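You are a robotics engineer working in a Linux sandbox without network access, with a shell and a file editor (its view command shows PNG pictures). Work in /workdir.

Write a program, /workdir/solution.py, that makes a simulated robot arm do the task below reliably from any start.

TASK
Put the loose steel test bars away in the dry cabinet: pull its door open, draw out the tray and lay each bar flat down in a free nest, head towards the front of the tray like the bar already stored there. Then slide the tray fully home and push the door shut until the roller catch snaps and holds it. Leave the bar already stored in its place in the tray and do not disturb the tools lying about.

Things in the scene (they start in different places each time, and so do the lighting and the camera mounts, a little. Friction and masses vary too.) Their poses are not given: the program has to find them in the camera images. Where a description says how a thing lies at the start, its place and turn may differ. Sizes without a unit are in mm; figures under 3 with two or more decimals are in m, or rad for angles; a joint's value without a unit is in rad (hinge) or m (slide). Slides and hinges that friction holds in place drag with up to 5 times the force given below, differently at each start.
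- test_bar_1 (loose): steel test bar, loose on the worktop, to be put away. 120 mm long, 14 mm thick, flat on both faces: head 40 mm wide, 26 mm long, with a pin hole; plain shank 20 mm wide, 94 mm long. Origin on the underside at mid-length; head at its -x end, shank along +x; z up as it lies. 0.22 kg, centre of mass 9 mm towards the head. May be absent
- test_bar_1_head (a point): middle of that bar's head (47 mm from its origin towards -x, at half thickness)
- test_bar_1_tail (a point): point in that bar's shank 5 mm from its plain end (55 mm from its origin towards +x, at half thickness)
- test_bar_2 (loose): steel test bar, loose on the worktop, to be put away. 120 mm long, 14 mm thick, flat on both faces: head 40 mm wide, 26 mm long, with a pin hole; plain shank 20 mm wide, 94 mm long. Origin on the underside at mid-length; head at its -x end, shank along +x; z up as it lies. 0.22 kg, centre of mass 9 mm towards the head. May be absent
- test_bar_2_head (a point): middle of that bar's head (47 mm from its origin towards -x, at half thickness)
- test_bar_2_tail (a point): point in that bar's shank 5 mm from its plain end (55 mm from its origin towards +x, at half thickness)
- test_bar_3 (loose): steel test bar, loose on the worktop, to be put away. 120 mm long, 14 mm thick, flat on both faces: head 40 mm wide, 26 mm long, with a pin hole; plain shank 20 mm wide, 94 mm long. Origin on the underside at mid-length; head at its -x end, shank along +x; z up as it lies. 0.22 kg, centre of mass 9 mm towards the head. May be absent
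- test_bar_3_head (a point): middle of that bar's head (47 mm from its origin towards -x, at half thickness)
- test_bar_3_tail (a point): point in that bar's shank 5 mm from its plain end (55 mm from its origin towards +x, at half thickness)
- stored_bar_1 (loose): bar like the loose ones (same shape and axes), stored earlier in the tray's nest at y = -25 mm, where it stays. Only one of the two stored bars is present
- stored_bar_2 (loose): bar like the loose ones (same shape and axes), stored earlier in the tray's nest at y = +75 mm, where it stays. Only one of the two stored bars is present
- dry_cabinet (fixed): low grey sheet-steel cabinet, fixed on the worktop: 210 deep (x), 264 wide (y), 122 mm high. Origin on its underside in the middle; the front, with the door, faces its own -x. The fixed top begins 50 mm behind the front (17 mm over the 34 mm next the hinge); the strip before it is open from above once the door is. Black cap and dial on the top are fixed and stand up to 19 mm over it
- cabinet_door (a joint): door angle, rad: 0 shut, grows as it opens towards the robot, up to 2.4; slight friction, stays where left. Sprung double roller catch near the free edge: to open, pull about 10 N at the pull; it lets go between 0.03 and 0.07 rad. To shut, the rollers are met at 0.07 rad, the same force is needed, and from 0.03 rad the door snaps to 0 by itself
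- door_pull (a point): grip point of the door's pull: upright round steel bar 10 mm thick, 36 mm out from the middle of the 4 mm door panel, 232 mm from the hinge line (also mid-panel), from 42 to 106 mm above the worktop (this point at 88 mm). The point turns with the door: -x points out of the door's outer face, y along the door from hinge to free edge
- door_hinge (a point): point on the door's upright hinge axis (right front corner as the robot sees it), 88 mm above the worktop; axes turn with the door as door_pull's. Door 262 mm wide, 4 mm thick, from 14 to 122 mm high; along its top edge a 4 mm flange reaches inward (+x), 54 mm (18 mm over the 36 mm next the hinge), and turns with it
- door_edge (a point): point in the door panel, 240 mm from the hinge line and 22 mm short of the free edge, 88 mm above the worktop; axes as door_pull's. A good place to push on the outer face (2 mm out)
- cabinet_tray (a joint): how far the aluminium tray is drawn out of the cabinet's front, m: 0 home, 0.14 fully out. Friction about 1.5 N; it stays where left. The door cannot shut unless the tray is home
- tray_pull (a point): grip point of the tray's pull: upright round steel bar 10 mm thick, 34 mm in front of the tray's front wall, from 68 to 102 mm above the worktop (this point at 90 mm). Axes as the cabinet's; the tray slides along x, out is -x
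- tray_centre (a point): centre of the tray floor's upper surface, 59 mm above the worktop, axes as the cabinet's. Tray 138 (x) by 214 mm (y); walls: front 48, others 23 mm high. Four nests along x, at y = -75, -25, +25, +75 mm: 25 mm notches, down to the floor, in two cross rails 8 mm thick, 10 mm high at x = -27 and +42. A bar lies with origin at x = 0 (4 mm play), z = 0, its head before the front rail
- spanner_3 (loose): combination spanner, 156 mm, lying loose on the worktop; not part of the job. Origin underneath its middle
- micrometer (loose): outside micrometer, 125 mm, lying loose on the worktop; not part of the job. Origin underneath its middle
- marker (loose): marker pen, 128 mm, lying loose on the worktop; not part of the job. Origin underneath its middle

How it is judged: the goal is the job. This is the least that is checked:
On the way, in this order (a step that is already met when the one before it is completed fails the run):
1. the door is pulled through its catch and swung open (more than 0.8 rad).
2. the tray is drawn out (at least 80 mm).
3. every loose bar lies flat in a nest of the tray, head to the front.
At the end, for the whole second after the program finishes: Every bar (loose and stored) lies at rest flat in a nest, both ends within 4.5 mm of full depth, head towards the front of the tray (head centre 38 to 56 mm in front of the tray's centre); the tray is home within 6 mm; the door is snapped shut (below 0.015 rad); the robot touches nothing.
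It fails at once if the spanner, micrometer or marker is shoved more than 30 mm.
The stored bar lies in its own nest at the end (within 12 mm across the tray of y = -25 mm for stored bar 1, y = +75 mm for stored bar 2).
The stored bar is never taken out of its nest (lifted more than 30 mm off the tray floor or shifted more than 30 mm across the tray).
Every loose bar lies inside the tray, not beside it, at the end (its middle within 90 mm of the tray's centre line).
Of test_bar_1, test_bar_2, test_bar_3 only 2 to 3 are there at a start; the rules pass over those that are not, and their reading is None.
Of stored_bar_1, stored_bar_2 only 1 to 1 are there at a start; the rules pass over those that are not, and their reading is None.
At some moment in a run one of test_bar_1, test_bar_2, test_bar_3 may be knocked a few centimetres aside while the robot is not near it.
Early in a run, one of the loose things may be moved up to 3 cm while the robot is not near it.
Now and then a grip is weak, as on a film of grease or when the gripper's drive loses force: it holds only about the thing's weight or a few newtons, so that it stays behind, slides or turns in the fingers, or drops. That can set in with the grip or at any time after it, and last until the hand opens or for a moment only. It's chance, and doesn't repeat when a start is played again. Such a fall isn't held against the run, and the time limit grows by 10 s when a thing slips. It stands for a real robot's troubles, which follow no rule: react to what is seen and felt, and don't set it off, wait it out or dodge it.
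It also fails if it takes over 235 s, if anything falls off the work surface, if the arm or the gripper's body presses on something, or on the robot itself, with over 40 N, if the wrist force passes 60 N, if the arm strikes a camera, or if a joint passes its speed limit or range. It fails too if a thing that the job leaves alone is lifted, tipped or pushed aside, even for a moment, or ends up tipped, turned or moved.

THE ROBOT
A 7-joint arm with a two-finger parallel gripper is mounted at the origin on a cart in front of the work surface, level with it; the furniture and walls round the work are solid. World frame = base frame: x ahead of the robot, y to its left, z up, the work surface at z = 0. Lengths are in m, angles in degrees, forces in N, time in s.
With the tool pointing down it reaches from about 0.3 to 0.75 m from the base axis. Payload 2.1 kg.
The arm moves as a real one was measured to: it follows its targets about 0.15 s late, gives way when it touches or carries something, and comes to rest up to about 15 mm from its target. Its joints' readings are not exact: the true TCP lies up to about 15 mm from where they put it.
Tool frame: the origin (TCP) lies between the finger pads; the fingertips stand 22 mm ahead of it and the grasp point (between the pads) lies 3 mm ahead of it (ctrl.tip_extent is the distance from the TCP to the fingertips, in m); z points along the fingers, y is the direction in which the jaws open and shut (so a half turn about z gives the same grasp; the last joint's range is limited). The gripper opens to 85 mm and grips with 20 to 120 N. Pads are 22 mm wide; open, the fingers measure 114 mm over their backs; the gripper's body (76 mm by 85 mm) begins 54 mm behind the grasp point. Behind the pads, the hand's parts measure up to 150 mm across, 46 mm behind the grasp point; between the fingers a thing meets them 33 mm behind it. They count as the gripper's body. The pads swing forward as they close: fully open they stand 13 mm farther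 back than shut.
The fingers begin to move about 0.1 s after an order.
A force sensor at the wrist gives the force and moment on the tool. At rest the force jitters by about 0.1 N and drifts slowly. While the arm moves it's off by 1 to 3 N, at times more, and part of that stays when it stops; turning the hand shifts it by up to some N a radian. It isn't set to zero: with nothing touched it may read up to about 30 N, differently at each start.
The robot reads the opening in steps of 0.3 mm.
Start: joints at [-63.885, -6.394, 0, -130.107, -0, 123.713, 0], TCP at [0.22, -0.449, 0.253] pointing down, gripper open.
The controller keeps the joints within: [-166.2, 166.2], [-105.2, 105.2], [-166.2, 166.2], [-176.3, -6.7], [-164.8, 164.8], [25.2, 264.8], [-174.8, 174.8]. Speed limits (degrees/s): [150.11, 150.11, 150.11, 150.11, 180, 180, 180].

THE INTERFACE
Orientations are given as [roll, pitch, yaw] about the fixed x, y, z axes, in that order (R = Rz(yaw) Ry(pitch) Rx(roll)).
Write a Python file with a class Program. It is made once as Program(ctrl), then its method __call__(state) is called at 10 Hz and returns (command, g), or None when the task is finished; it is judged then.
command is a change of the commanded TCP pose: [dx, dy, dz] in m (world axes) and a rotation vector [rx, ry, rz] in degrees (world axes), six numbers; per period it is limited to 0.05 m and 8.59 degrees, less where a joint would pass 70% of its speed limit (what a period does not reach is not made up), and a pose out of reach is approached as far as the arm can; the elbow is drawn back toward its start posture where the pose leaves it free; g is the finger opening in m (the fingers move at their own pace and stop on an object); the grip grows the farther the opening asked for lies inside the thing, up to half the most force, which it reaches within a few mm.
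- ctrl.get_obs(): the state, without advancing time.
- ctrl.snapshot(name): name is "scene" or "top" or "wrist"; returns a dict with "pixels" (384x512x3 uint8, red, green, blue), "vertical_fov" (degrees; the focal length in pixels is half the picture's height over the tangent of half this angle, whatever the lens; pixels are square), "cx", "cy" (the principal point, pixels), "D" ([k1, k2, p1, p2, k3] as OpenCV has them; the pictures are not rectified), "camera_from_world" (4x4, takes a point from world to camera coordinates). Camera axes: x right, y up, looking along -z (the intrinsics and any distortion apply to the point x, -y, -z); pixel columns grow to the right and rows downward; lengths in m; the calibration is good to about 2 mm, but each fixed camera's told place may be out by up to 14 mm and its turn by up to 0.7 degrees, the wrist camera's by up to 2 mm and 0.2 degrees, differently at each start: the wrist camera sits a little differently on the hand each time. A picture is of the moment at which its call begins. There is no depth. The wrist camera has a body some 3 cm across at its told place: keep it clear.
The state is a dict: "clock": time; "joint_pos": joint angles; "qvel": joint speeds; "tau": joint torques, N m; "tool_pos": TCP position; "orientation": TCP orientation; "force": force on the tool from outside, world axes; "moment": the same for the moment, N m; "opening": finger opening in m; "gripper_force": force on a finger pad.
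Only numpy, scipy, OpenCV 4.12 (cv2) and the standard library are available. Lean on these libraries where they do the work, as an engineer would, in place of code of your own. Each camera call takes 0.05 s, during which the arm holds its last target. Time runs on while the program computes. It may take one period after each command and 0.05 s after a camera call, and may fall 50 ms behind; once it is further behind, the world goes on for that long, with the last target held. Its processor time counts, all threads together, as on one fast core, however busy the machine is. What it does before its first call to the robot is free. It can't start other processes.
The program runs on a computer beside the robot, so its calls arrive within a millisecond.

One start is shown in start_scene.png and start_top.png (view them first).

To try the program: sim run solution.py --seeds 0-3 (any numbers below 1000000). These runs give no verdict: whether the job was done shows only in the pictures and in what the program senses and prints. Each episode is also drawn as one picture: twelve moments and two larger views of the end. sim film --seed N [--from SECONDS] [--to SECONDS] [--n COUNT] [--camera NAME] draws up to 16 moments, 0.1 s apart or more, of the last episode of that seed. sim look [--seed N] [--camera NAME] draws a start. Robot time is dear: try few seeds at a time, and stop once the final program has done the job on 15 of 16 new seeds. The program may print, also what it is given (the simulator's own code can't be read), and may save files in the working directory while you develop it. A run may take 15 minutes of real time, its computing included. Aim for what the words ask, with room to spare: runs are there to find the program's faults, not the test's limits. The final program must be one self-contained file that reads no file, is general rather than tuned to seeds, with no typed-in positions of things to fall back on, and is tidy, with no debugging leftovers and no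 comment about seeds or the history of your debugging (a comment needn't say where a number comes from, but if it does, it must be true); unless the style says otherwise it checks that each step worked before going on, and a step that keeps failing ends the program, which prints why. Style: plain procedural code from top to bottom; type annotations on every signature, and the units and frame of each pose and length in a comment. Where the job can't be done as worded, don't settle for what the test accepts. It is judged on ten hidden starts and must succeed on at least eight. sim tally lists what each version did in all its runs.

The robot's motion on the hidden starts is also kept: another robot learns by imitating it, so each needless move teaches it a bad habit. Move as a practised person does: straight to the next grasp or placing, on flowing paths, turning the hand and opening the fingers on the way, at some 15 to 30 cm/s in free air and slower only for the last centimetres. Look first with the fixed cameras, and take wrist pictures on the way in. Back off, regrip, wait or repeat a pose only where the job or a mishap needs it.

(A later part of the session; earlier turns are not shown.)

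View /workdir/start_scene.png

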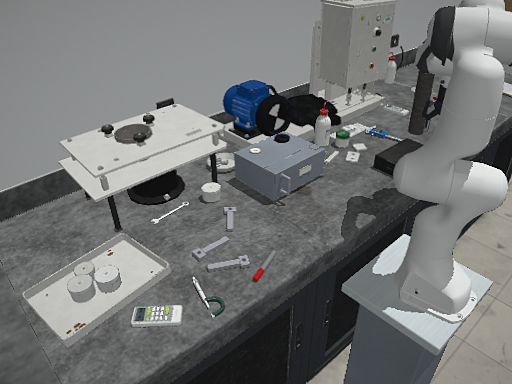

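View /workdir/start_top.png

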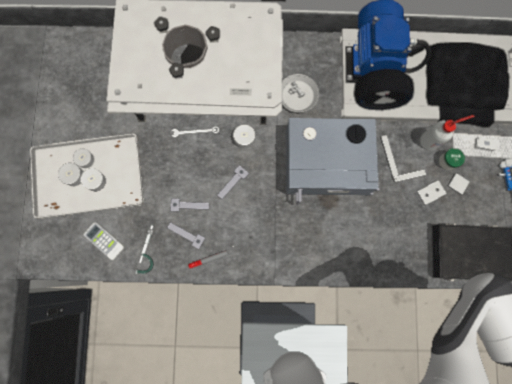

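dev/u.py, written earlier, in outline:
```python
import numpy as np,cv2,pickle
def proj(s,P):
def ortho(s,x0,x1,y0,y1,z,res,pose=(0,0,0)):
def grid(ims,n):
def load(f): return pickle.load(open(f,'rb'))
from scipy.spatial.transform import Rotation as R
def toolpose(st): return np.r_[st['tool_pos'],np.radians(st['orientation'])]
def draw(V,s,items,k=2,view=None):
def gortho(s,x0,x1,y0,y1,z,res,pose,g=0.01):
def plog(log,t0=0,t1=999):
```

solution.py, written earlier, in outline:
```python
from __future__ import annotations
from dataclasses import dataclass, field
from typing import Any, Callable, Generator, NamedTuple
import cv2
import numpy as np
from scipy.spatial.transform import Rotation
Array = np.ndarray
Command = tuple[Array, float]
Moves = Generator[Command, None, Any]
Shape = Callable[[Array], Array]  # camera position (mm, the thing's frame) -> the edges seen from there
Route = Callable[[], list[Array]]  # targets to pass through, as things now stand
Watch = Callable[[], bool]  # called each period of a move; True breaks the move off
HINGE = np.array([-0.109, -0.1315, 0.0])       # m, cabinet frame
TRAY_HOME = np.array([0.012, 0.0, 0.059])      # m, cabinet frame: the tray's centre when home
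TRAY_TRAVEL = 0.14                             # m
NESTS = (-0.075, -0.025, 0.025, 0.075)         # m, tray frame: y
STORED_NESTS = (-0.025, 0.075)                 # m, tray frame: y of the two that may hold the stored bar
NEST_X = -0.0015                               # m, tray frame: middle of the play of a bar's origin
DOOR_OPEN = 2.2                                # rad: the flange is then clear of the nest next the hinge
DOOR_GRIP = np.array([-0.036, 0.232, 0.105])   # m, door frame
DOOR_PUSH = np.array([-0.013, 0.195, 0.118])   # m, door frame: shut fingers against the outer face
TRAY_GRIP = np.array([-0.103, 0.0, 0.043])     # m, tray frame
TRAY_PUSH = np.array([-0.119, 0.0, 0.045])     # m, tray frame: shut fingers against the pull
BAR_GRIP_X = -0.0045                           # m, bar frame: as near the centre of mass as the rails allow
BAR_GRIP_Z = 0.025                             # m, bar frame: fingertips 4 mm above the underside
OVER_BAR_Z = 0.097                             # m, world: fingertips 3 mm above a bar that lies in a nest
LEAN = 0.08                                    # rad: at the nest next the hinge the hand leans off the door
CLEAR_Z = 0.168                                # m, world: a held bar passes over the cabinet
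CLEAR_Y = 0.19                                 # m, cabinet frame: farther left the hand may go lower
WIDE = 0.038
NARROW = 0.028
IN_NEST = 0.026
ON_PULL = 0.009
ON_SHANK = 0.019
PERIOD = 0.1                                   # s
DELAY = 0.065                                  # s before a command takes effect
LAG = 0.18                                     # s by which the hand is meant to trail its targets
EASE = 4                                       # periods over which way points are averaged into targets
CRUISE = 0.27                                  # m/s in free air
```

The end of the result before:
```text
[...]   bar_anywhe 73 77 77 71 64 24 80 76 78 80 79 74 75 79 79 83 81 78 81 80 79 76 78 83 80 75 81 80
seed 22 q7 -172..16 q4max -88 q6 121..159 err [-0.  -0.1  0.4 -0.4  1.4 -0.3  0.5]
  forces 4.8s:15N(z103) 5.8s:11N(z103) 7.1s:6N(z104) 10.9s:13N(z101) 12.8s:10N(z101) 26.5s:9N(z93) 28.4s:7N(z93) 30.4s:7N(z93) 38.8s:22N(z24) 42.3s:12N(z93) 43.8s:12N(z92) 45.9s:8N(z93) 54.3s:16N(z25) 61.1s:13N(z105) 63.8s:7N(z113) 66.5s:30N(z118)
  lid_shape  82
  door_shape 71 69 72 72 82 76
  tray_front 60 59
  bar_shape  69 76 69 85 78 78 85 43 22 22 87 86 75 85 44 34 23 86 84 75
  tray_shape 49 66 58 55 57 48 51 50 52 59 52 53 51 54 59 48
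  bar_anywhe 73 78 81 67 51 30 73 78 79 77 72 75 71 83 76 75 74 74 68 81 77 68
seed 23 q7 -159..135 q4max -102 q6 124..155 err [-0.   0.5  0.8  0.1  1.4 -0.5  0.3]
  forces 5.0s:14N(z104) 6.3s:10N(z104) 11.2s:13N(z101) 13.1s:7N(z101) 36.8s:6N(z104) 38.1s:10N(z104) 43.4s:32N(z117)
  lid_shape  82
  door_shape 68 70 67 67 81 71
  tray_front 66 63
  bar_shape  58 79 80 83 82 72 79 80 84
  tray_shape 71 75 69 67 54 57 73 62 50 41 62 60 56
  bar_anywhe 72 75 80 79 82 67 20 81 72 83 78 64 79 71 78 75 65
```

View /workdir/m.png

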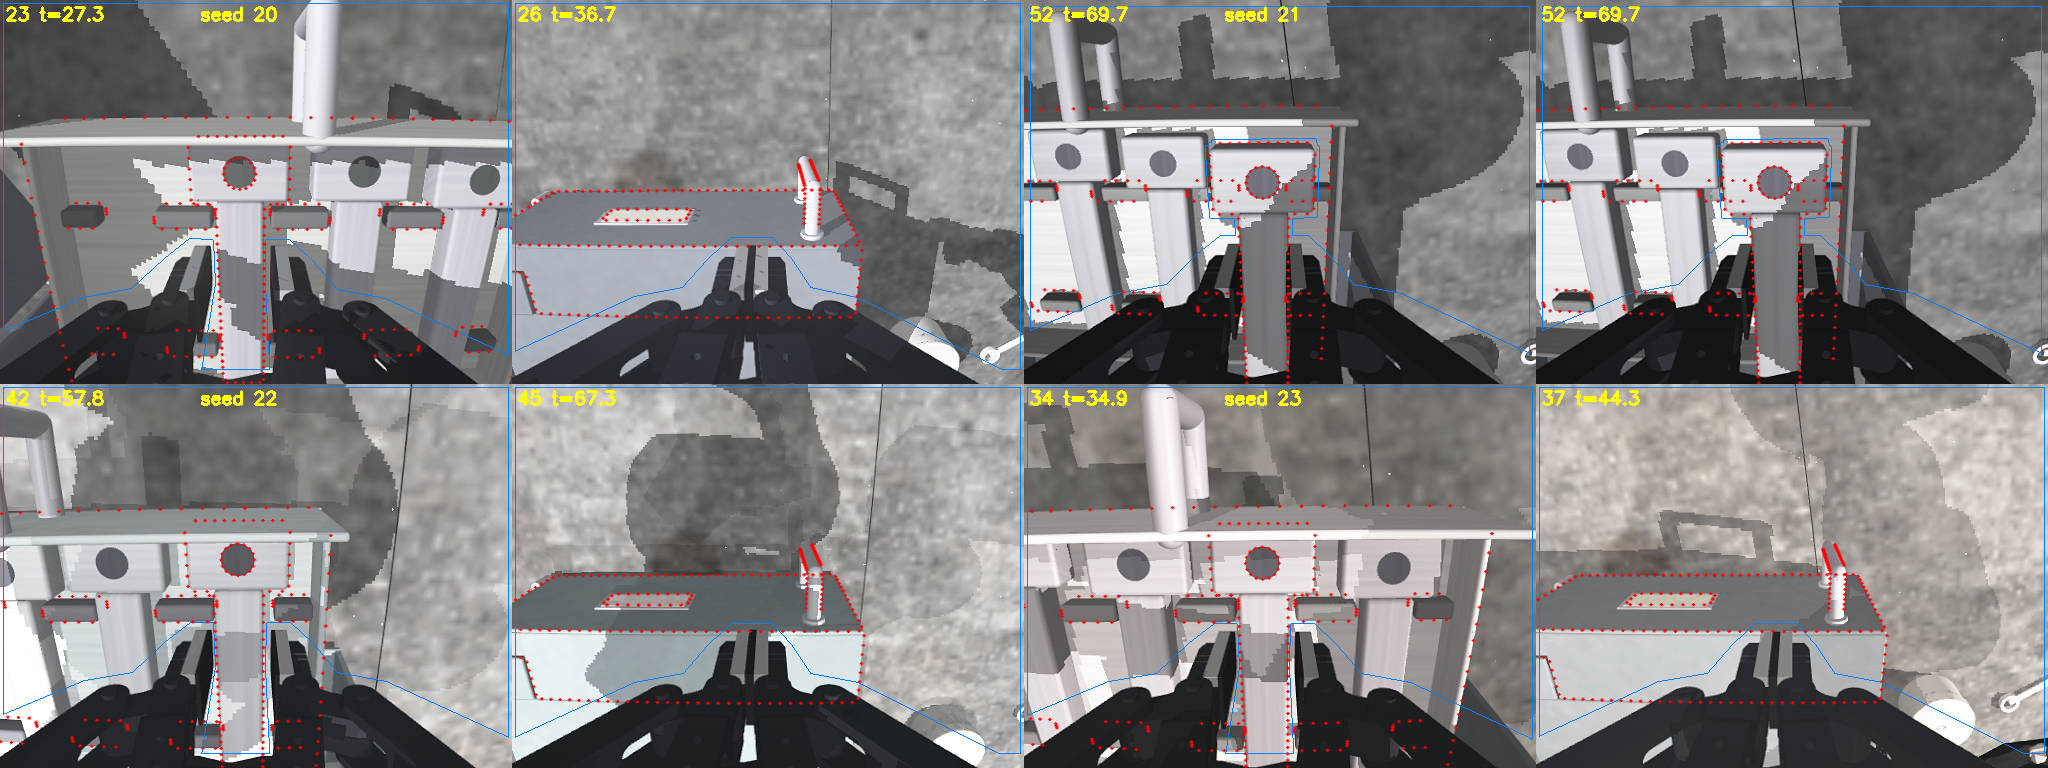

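```bash
cd /workdir/dev && cat > t25.py <<'E'
from u import *
import solution as S
np.set_printoptions(precision=2,suppress=True,linewidth=170)
for sd,a,b in ((21,37.2,38.1),(21,40.9,41.7),(22,25.8,26.6),(22,56.6,57.9)):
    log,sn,fs=stream(f'/workdir/data/seed{sd}.pkl','lsf');L=[l for l in log if a<l[1]['clock']<b]
    tray=[f for f in fs if f[2]=='tray_shape' and f[1]<b][-1][3][0];held=[f for f in fs if f[2]=='bar_anywhere_shape' and f[1]<a+.3][-1][3][0]
    print(sd,held[:3]*1e3,np.degrees(held[3:]))
    R=S.rotation(tray).inv()
    for q,s,tr,due,h,*_ in L: print('%.2f'%s['clock'],S.localise(tray,h[:3])*1e3,np.degrees(h[3:]-tray[3:]),'F',R.apply(s['force']-L[0][1]['force']),'M',R.apply(s['moment']-L[0][1]['moment']),'%.0f'%s['gripper_force'])
E
python3 t25.py; cd ..; sim film --seed 21 --from 41 --to 41.6 --n 4 --camera scene
```

```text
picture: /workdir/pics/part_3_21.png
Traceback (most recent call last):
  File "/workdir/dev/t25.py", line 2, in <module>
    import solution as S
ModuleNotFoundError: No module named 'solution'
```

```bash
cd /workdir/dev && PYTHONPATH=/workdir python3 t25.py; python3 - <<'E'
from u import *
log,sn,fs=stream('/workdir/data/seed21.pkl','lsf')
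ims=[cv2.resize(sn[i]['pixels'][...,::-1],None,fx=2,fy=2,interpolation=cv2.INTER_CUBIC) for i in (4,5,6,7)]
cv2.imwrite('/workdir/m.png',grid(ims,2))
E
```

View /workdir/m.png

```text
Traceback (most recent call last):
  File "/workdir/dev/t25.py", line 1, in <module>
    from u import *
  File "/workdir/dev/u.py", line 1, in <module>
    import numpy as np,cv2,pickle
ModuleNotFoundError: No module named 'cv2'
```

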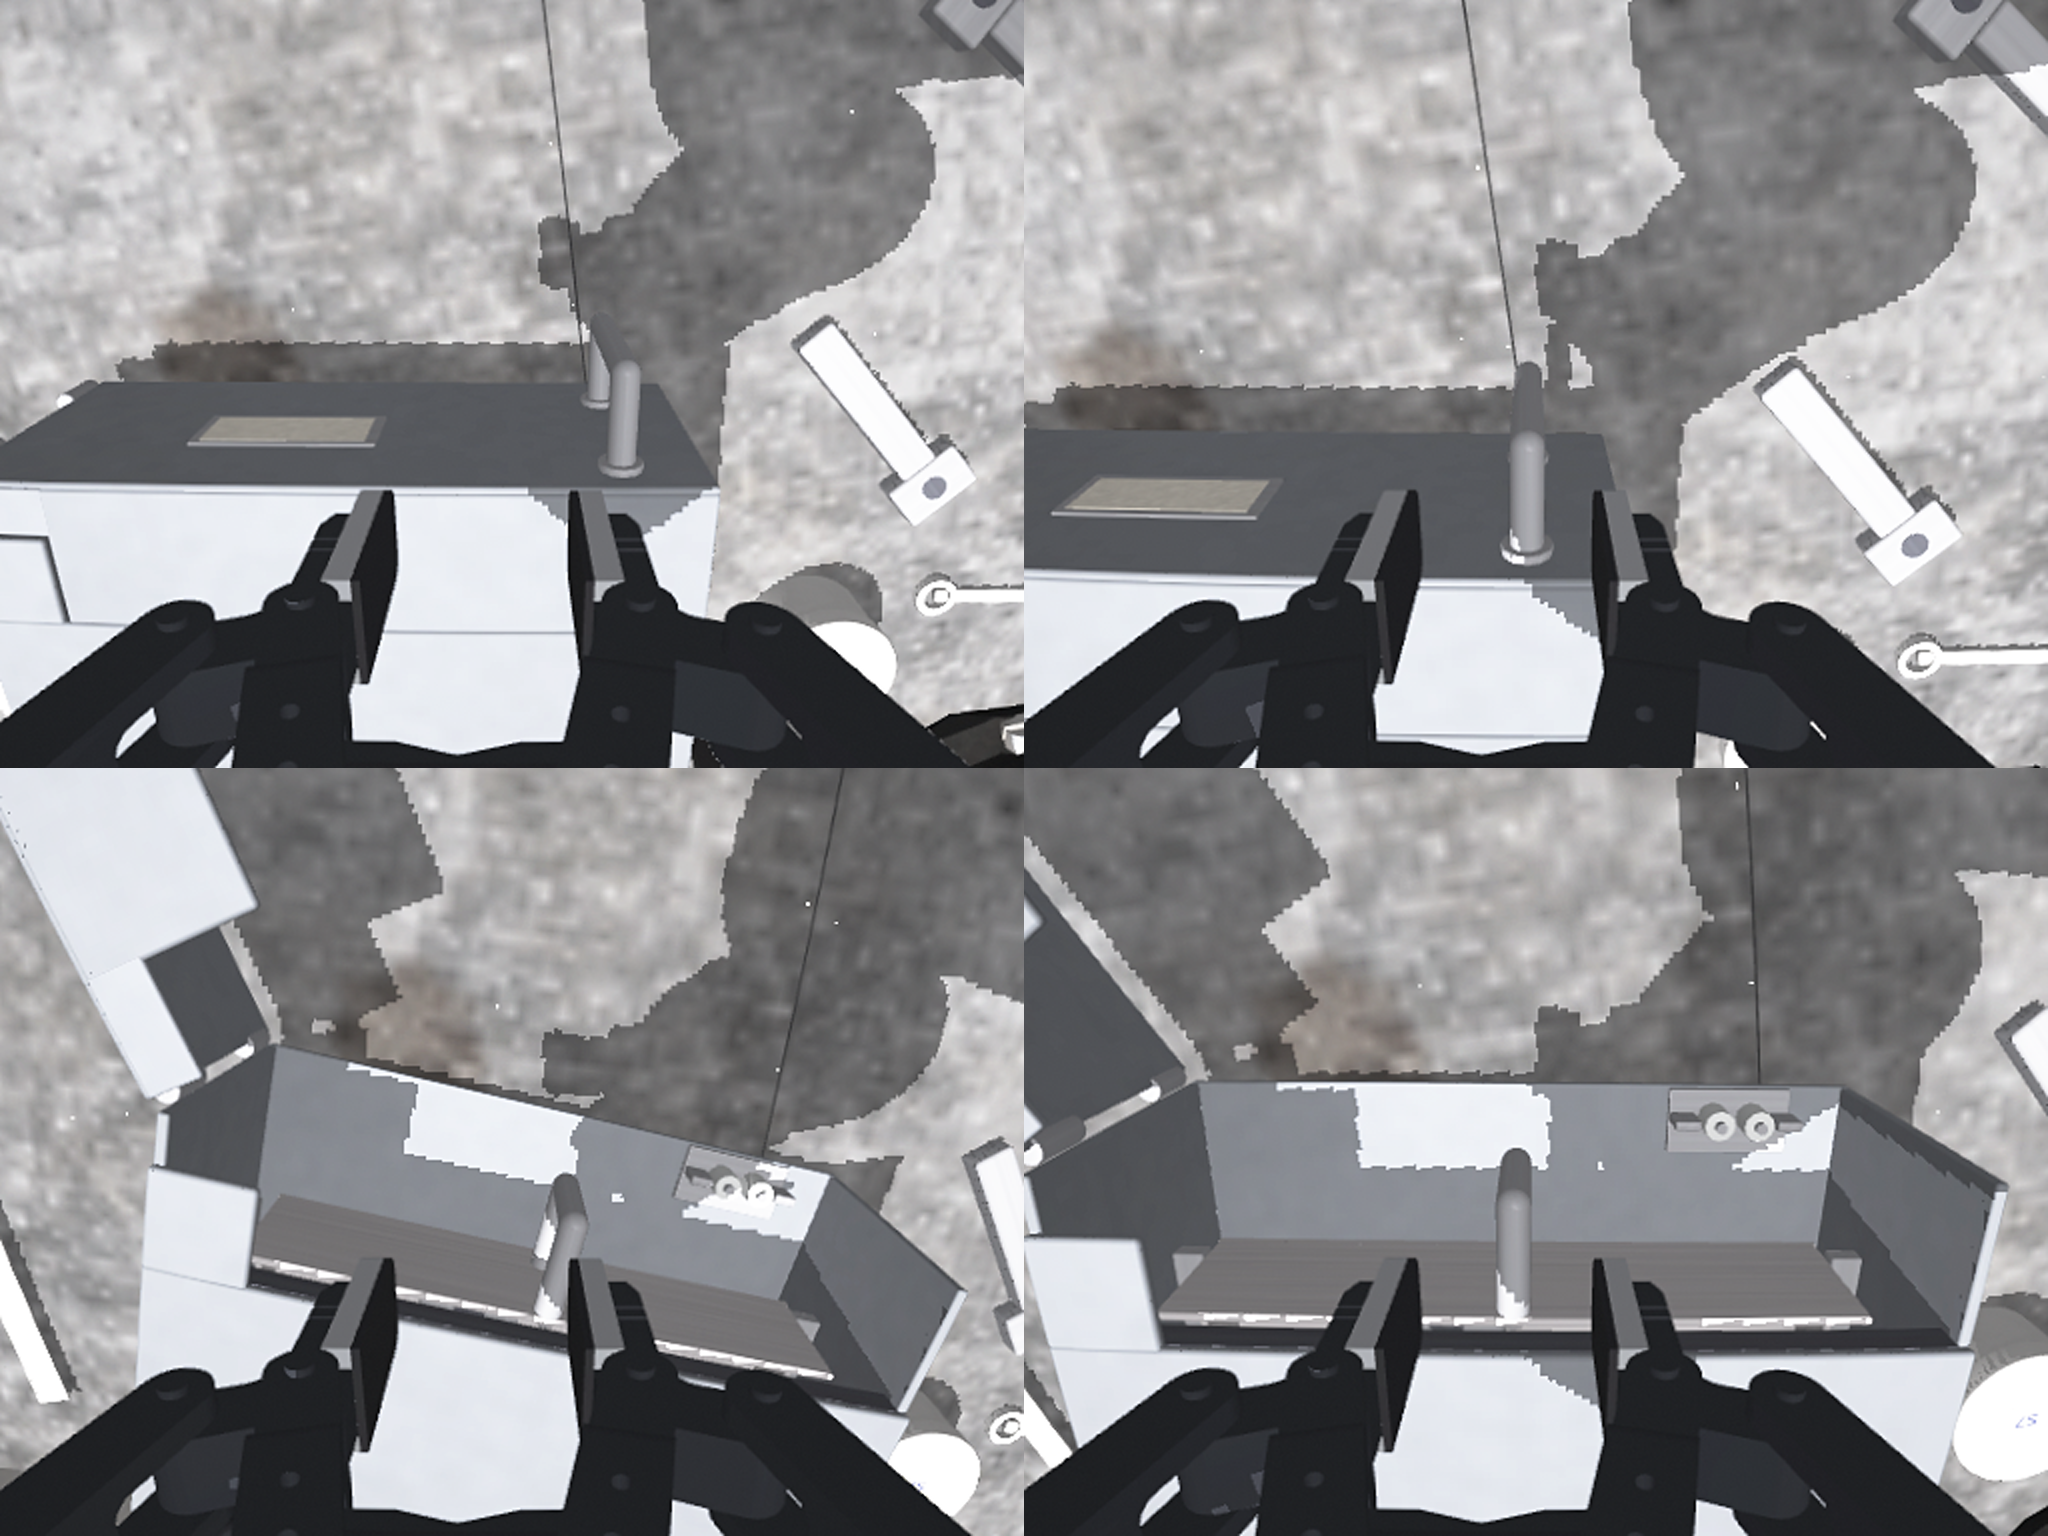

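```bash
cd /workdir/dev && sed -i '1i import sys;sys.path.insert(0,"/workdir")' t25.py && python3 t25.py
```

```text
21 [  7.12   0.26 -24.92] [-0.   -0.12  0.28]
37.22 [-5.92 72.72 65.33] [-0.19  0.19  0.23] F [0. 0. 0.] M [0. 0. 0.] 62
37.32 [-6.38 73.39 56.43] [-0.26  0.2   0.13] F [0.79 0.45 0.15] M [ 0.04 -0.02  0.01] 62
37.42 [-7.34 74.48 49.15] [-0.27  0.2   0.06] F [0.68 0.54 0.15] M [ 0.06 -0.02  0.01] 62
37.52 [-8.44 75.05 42.72] [-0.23  0.22  0.05] F [0.76 0.56 0.62] M [ 0.07 -0.    0.01] 62
37.62 [-8.74 74.86 37.46] [-0.19  0.24 -0.02] F [0.89 0.41 0.48] M [ 0.05 -0.01  0.  ] 62
37.72 [-8.35 74.37 33.19] [-0.15  0.23 -0.13] F [0.69 0.69 0.51] M [ 0.03 -0.03 -0.01] 62
37.82 [-7.28 74.34 32.15] [-0.04  0.03 -0.2 ] F [-0.94  0.13  7.71] M [-0.11  0.41  0.01] 63
37.92 [-7.31 74.34 32.05] [ 0.04  0.06 -0.23] F [-1.26 -0.12  9.78] M [-0.21  0.48  0.01] 63
38.02 [-7.17 74.36 32.37] [ 0.06  0.03 -0.24] F [0.06 0.13 3.37] M [-0.07  0.15  0.01] 62
21 [  7.03   0.32 -24.99] [ 0.   -0.22  0.28]
40.92 [-8.39 74.91 66.41] [-0.12  0.27 -0.3 ] F [0. 0. 0.] M [0. 0. 0.] 62
41.02 [-9.19 74.71 59.06] [-0.1   0.23 -0.31] F [0.33 0.27 0.36] M [-0.    0.01 -0.  ] 62
41.12 [-9.82 74.58 50.52] [-0.1   0.24 -0.31] F [-0.18  0.01 -0.41] M [-0.    0.01 -0.01] 62
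41.22 [-9.71 74.74 43.1 ] [-0.13  0.28 -0.28] F [ 0.46 -0.09 -0.5 ] M [ 0.01 -0.01 -0.01] 62
41.32 [-9.45 75.   37.5 ] [-0.14  0.28 -0.26] F [ 0.68 -0.14 -0.65] M [ 0.   -0.01 -0.01] 62
41.42 [-9.   75.21 34.02] [-0.13  0.22 -0.24] F [-1.35 -2.35 11.32] M [-0.88  0.47 -0.03] 64
41.52 [-8.27 75.17 34.21] [-0.08  0.08 -0.27] F [-0.89 -0.62  5.  ] M [-0.12  0.38 -0.01] 63
41.62 [-8.21 75.19 34.35] [-0.07  0.07 -0.27] F [ 0.12 -0.33  1.36] M [-0.08  0.12 -0.01] 62
22 [  6.78   1.03 -24.96] [-0.   -0.02  0.44]
25.89 [-7.21 73.74 56.29] [-0.33  0.14  0.15] F [0. 0. 0.] M [0. 0. 0.] 63
25.99 [-7.33 74.15 48.92] [-0.31  0.16  0.01] F [-0.95  0.5  -0.41] M [ 0.01  0.   -0.  ] 63
26.09 [-7.79 74.2  42.54] [-0.26  0.21 -0.14] F [-0.83  0.44 -0.17] M [ 0.01  0.02 -0.  ] 63
26.19 [-7.98 73.87 37.32] [-0.21  0.24 -0.3 ] F [0.01 0.05 0.43] M [ 0.    0.02 -0.01] 63
26.29 [-7.94 73.58 32.99] [-0.17  0.22 -0.43] F [ 0.18 -0.1  -0.35] M [-0.01  0.   -0.01] 63
26.39 [-7.32 73.58 31.63] [-0.11  0.07 -0.49] F [-1.88 -0.1   7.1 ] M [-0.05  0.46 -0.02] 64
26.49 [-7.2  73.58 31.56] [-0.04  0.03 -0.53] F [-2.49 -0.14  8.87] M [-0.08  0.63 -0.01] 64
26.59 [-7.06 73.58 31.86] [-0.02 -0.   -0.53] F [-0.62 -0.26  2.54] M [-0.07  0.17 -0.02] 64
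22 [  6.02   0.78 -24.23] [-0.    0.07  0.43]
56.67 [-5.62 74.29 87.33] [ 0.02 -0.03  0.91] F [0. 0. 0.] M [0. 0. 0.] 63
56.83 [-7.53 73.03 67.77] [-0.26  0.1   0.56] F [-0.02  0.06 -0.57] M [0.05 0.03 0.01] 63
56.92 [-7.31 73.31 58.03] [-0.38  0.14  0.44] F [ 0.21 -0.12  0.36] M [ 0.07 -0.02  0.  ] 63
57.02 [-7.38 73.1  50.1 ] [-0.4   0.16  0.21] F [ 0.62 -0.1  -0.38] M [ 0.08 -0.01  0.  ] 63
57.12 [-7.75 72.4  43.4 ] [-0.37  0.19 -0.05] F [ 1.5   0.33 -0.39] M [ 0.06 -0.01 -0.  ] 63
57.23 [-7.87 71.68 38.03] [-0.32  0.19 -0.3 ] F [ 0.43 -0.5   0.09] M [ 0.04 -0.01  0.  ] 63
57.33 [-7.84 71.39 33.64] [-0.25  0.16 -0.47] F [ 0.67 -0.21  0.96] M [ 0.06  0.02 -0.  ] 63
57.42 [-6.85 71.93 32.78] [-0.12 -0.11 -0.56] F [ 0.26 -0.16  3.37] M [-0.06  0.02 -0.03] 63
57.52 [-7.84 72.48 30.39] [-0.04 -0.08 -0.56] F [ 0.49 -0.42  0.14] M [ 0.06 -0.01 -0.01] 63
57.62 [-9.27 72.38 26.4 ] [-0.03  0.09 -0.58] F [ 1.06  0.08 -0.53] M [ 0.05 -0.04 -0.  ] 63
57.73 [-9.61 72.33 25.51] [-0.03  0.18 -0.59] F [0.49 0.18 1.5 ] M [ 0.06  0.04 -0.  ] 0
57.83 [-8.62 72.69 26.87] [ 0.02 -0.   -0.56] F [0.57 0.22 1.31] M [0.05 0.01 0.01] 0
```

```bash
cd /workdir/dev && python3 show.py 22 f 24.5 30; python3 show.py 22 f 55.5 58; python3 - <<'E'
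from u import *
log,sn,fs=stream('/workdir/data/seed22.pkl','lsf')
L=[l for l in log if 65.5<l[1]['clock']<66.5]
for l in L: print((l[1]['force']-L[0][1]['force']).round(1),(l[1]['moment']-L[0][1]['moment']).round(2))
E
python3 show.py 22 p 19 20 41 42
```

View /workdir/m.png

```text
20 25.2 tray        526.1 -102.0   62.1   -0.1    0.0    0.2 | d  -1.6  -2.9   3.1 q 0.55 s 0.53 39ms
20 25.2 bar_anywhe    6.8    0.8  -25.1   -0.0    0.0    0.4 | d   0.2  -0.3   0.7 q 0.78 s 0.58 39ms
21 25.6 tray        526.5 -101.2   61.5   -0.1   -0.0    0.2 | d   0.0   0.2   1.3 q 0.57 s 0.48 39ms
21 25.6 bar_anywhe    6.8    1.0  -25.0   -0.0   -0.0    0.4 | d  -0.1   0.2   0.2 q 0.79 s 0.60 35ms
22 27.0 tray        526.7 -101.0   61.6   -0.0   -0.0    0.2 | d   0.2   0.3   1.1 q 0.48 s 0.36 27ms
22 27.0 bar_anywhe    6.8    1.0  -24.9    0.0   -0.0    0.4 | d   0.0  -0.1   0.0 q 0.77 s 0.59 39ms
23 28.9 tray        526.8 -100.8   61.6   -0.0   -0.0    0.3 | d  -0.1   0.2   0.8 q 0.51 s 0.37 19ms
23 28.9 bar_anywhe    6.8    1.0  -24.8    0.0   -0.1    0.5 | d  -0.0   0.0   0.2 q 0.72 s 0.59 31ms
errors [-0.02 -0.08  0.42 -0.37  1.37 -0.31  0.53] [-0.0003 -0.0001 -0.0001  0.0018  0.0002 -0.0001]
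40 56.3 tray        525.6  -98.0   60.6   -0.0   -0.0    0.3 | d  -1.2   1.0   1.6 q 0.54 s 0.50 47ms
40 56.3 bar_anywhe    6.3    0.6  -24.5   -0.0    0.1    0.3 | d  -0.1  -0.2   1.0 q 0.81 s 0.59 39ms
41 56.7 tray        525.7 -100.4   60.3   -0.0   -0.1    0.3 | d  -0.1  -1.8   1.1 q 0.59 s 0.48 47ms
41 56.7 bar_anywhe    6.0    0.8  -24.2   -0.0    0.1    0.4 | d  -0.3   0.2   0.2 q 0.77 s 0.58 40ms
42 57.8 tray        525.9  -97.3   59.1   -0.0    0.0    0.3 | d   0.5   1.4   0.1 q 0.48 s 0.37 23ms
42 57.8 bar_anywhe  521.1  -24.5   59.3    0.0    0.0   -0.0 | d  -2.9  -1.7   0.5 q 0.68 s 0.88 31ms
errors [-0.02 -0.08  0.42 -0.37  1.37 -0.31  0.53] [-0.0003 -0.0001 -0.0001  0.0018  0.0002 -0.0001]
[0. 0. 0.] [0. 0. 0.]
[-7.   0.6  1.2] [0.15 1.6  0.02]
[-10.7   0.4   3.6] [0.14 2.51 0.05]
[-13.    0.4   2.6] [0.13 3.14 0.06]
[-17.9   0.7   5.5] [0.17 4.24 0.09]
[-19.9   0.7   3.8] [0.18 4.65 0.1 ]
[-11.7   0.1  -2.9] [0.07 2.2  0.05]
[-26.3   2.6  13.1] [0.71 6.78 0.03]
[-19.7   0.4   3.5] [0.05 4.96 0.05]
[-5.8  0.8  0. ] [0.17 1.24 0.02]
```

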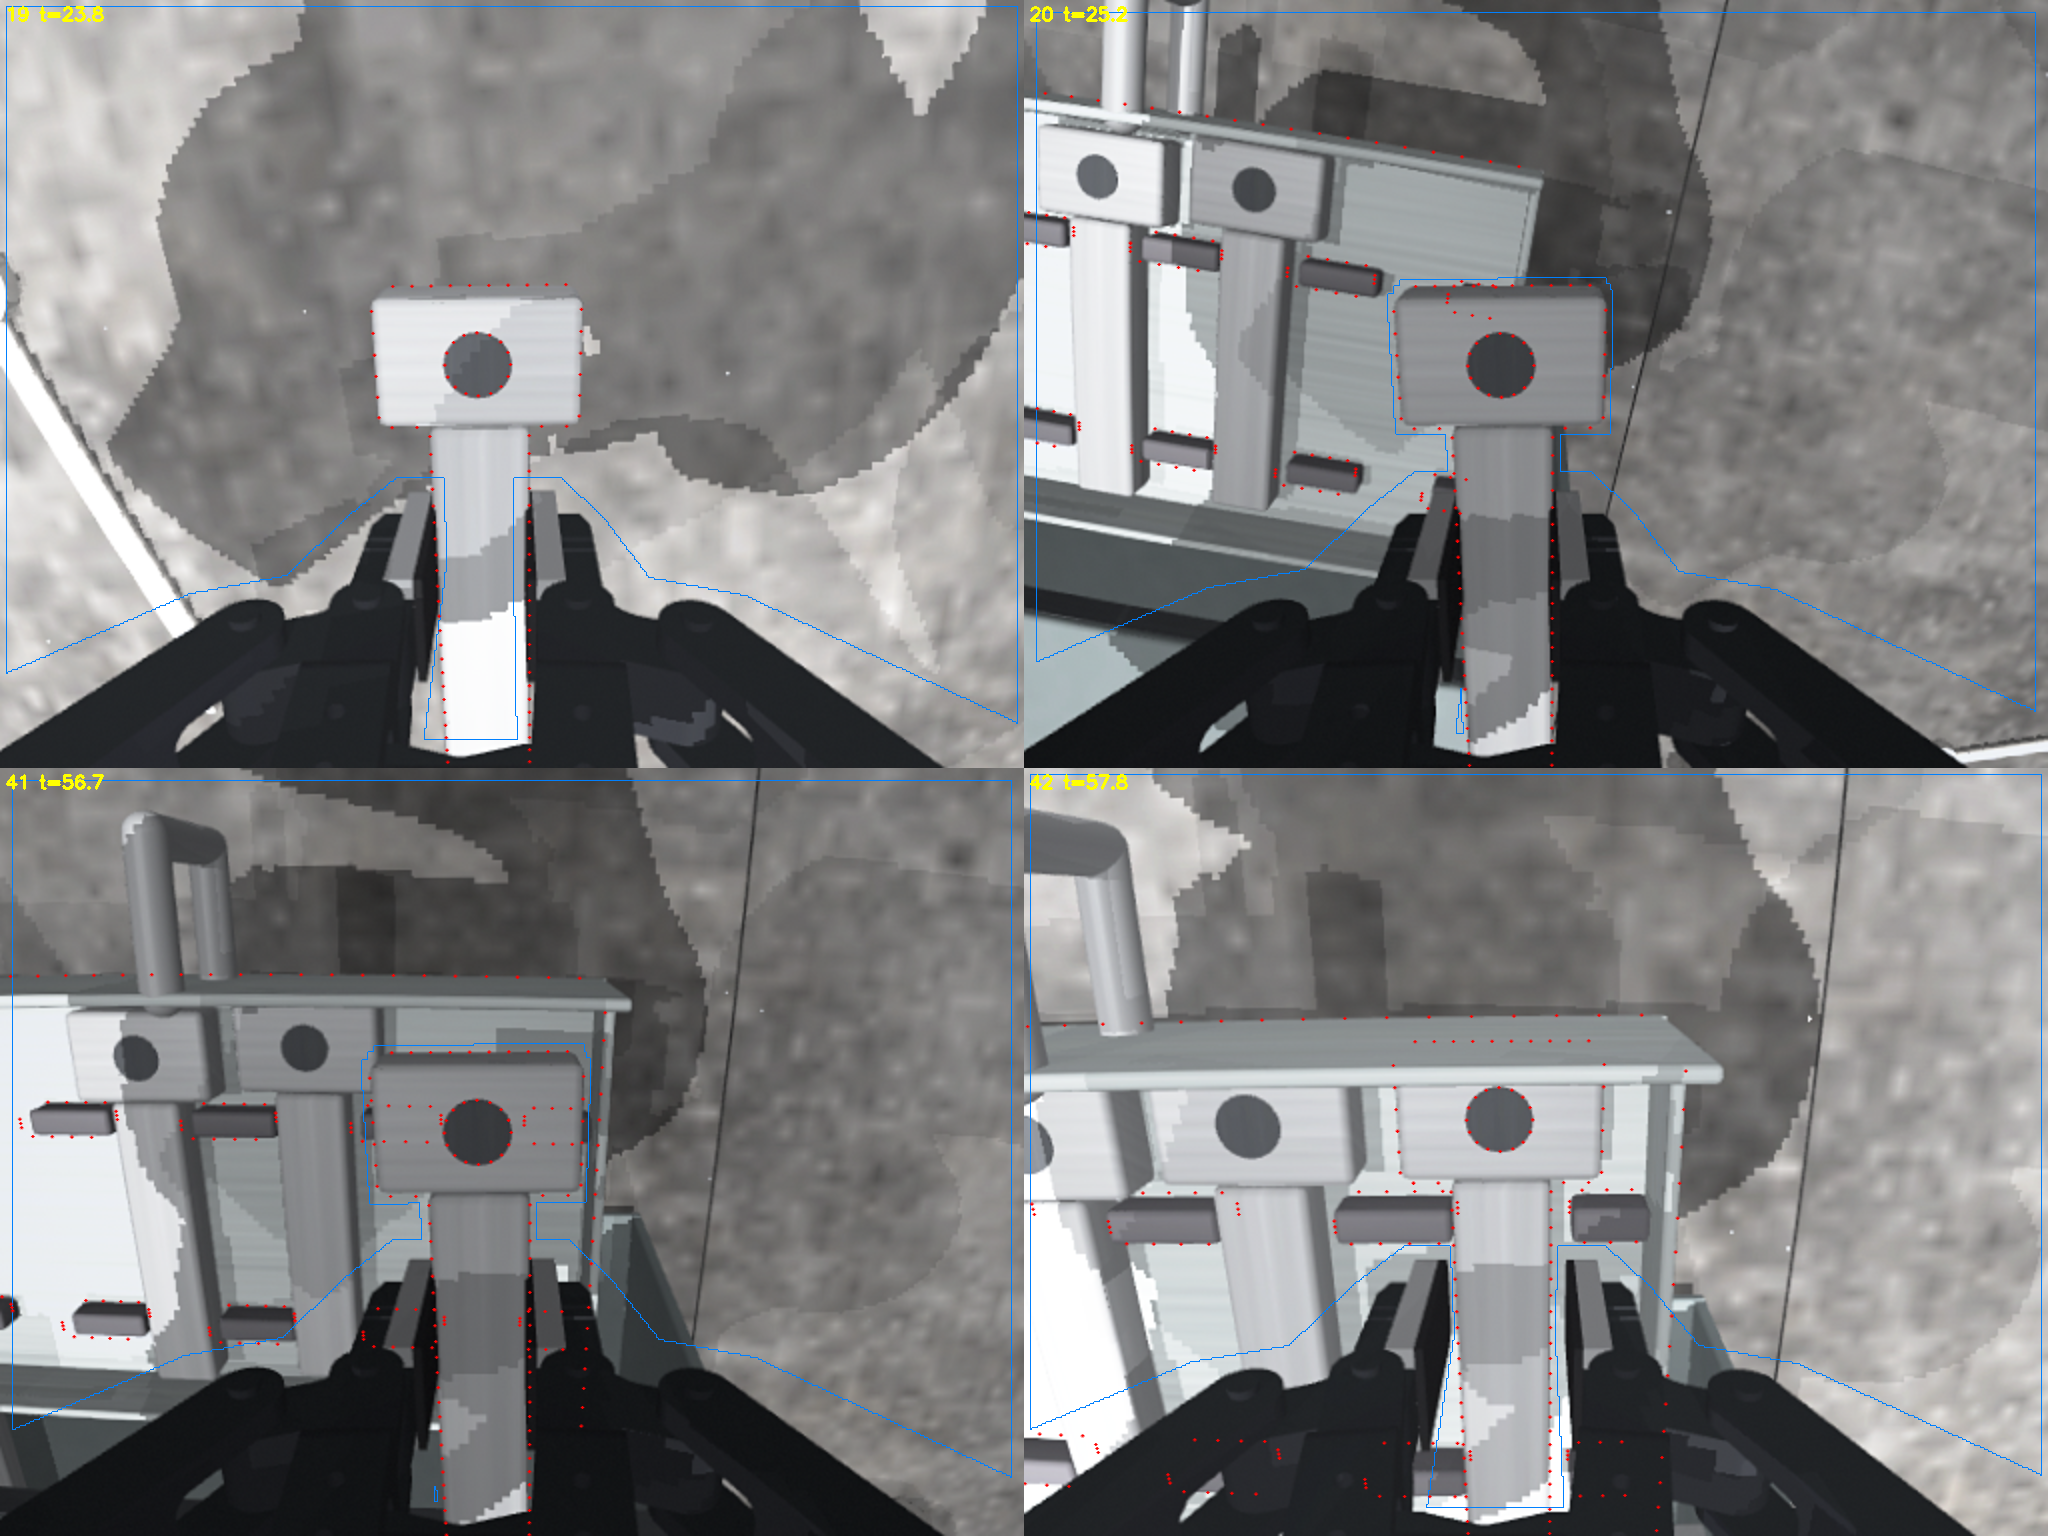

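```bash
cd /workdir/dev && cat > tv.py <<'E'
import sys;sys.path.insert(0,'/workdir')
from u import *
import solution as S, os
np.set_printoptions(precision=1,suppress=True,linewidth=170)
def load(sd):
    log,sn,fs=stream(f'/workdir/data/seed{sd}.pkl','lsf')
    class C:
        def snapshot(s,n): return sn[0]
    arm=S.take_over(C(),sn[0]['state']);out=[]
    T=[f for f in fs if f[2]=='tray_shape' and f[0]<len(sn)]
    arm.errors=[l for l in log if l[1]['clock']>T[-1][1]][0][5]
    for f in T:
        arm.state=sn[f[0]]['state'];v=S.world_view(arm,S.make_view(sn[f[0]]))._replace(clear=np.unpackbits(f[4][1]).reshape(384,512).astype(np.float32))
        out.append((v,S.hand_pose(arm),arm.state['gripper_force']>30,f[0]))
    P=np.array([f[3][0] for f in T]);ref=np.median(P,0);ref[3:5]=0
    return ref,out
if os.path.exists('tv.pkl') and not os.environ.get('NEW'): D=pickle.load(open('tv.pkl','rb'))
else: D={sd:load(sd) for sd in (0,1,2,3,4,5,20,21,22,23)};pickle.dump(D,open('tv.pkl','wb'))
def ev(shape,verbose=False,name=''):
    E=[];Q=[];rng=np.random.default_rng(0)
    for sd,(ref,vs) in D.items():
        R=[]
        for v,h,held,i in vs:
            f=S.fit(v,shape,ref+np.r_[rng.normal(0,.001,3),0,0,0],S.within(.003,.0022,.002,.005,.005,.005));l=S.localise(ref,h[:3]);p=np.r_[0,np.clip(l[1],-.075,.075),0]
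            R.append(np.r_[(S.localise(ref,S.locate(f.pose,p))-p)*1e3,np.degrees(f.pose[5]-ref[5]),f.quality*100,l*1e3,held,i])
        R=np.array(R);R[:,:4]-=np.median(R[:,:4],0);E.append(R)
        if verbose:
            for r in R:
                if abs(r[:2]).max()>verbose: print(sd,r)
    E=np.vstack(E);print(name,'rms',np.sqrt((E[:,:4]**2).mean(0)).round(2).tolist(),'max',abs(E[:,:4]).max(0),'n>1.3',(abs(E[:,1])>1.3).sum(),'/',len(E),'q',np.percentile(E[:,4],[0,10,50]))
if __name__=='__main__': ev(S.tray_shape,1.2)
E
python3 tv.py; python3 - <<'E'
from tv import *
ims=[]
for sd,j in ((22,-1),(21,5),(1,-1),(20,3)):
    v=D[sd][1][j][0];ims.append(cv2.resize(v.colour[90:300,:,::-1],None,fx=4,fy=4,interpolation=cv2.INTER_CUBIC))
cv2.imwrite('/workdir/m.png',np.vstack(ims[:2]))
E
```

View /workdir/m.png

```text
0 [ -0.5  -5.4   2.   -0.   46.4 -31.  103.7 108.3   1.   35. ]
1 [ -0.3  -2.8   0.3   0.   67.1  -3.4  44.7 108.4   1.   31. ]
2 [ -0.3  -1.7   1.7   0.   59.2  -0.2 109.5 106.7   1.   12. ]
5 [ -6.6  -2.2  -2.   -0.   83.  -13.2 107.7 105.8   1.   12. ]
5 [ -7.9  -0.1   0.1  -0.   87.1  32.4   2.2 176.9   0.   13. ]
5 [ -8.4  -1.2   1.7   0.1  50.1 -41.3 123.3 106.8   1.   18. ]
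5 [ -7.9  -0.   -0.1   0.   81.8  30.8   0.3 172.6   0.   19. ]
5 [  1.6   0.3  -0.1   0.   59.1  -5.5 -27.9  74.3   1.   40. ]
5 [  1.8   0.6  -0.    0.   52.4  -4.3 -26.3  26.3   0.   41. ]
20 [ -0.2  -1.6   0.3   0.1  51.4 -27.9 102.7 107.2   1.   20. ]
21 [ -3.3   3.4  -0.8  -0.1  64.6  11.7  99.9 105.    1.   13. ]
21 [-3.6  4.6 -0.1  0.  66.3 -4.8 27.6 95.8  1.  14. ]
21 [-3.2  4.9 -0.2 -0.  52.2 -9.2 28.5 24.8  0.  15. ]
21 [ -3.9   0.3   0.2   0.1  48.1 -29.3 117.4 108.2   1.   21. ]
21 [-3.9  1.7  0.7  0.  49.2 -7.9 77.  84.   1.  22. ]
21 [-2.6 -1.1 -0.7  0.1 47.2 -7.6 76.9 55.9  1.  23. ]
21 [ -2.4  -0.3   0.9   0.   47.3 -30.3 117.5 108.5   1.   29. ]
21 [-2.2  1.6  1.  -0.  51.7 -7.1 75.9 84.3  1.  30. ]
21 [ 5.8 -1.1  0.1  0.  43.9 -5.4 76.9 55.8  1.  31. ]
21 [-0.1 -1.2 -1.1  0.  48.4 -4.4 75.1 57.1  1.  32. ]
21 [ 0.6 -1.3 -1.1 -0.  52.  -4.5 74.8 56.1  1.  33. ]
21 [ 0.2  1.7  1.   0.  51.7 -5.7 75.5 84.4  1.  40. ]
21 [ 0.5  4.7 -0.9 -0.  45.1 -2.5 77.4 58.2  1.  41. ]
21 [ 6.1  1.6  2.5 -0.1 47.9 -1.5 75.9 58.   1.  43. ]
21 [ 0.2  1.7  0.9  0.  51.9 -5.6 75.3 84.4  1.  50. ]
21 [ 1.5 -1.2 -1.   0.  49.5 -1.9 75.3 57.3  1.  52. ]
22 [ 0.1  3.  -1.3  0.  69.6 -5.9 29.3 92.8  1.  13. ]
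22 [ 0.5  3.  -1.3 -0.  58.7 -9.  26.2 24.8  0.  14. ]
22 [ 0.1  2.4  2.  -0.  54.5 -9.1 76.1 24.7  0.  42. ]
 rms [1.87, 1.26, 0.74, 0.03] max [8.4 5.4 2.5 0.1] n>1.3 18 / 118 q [43.9 48.3 59.9]
```

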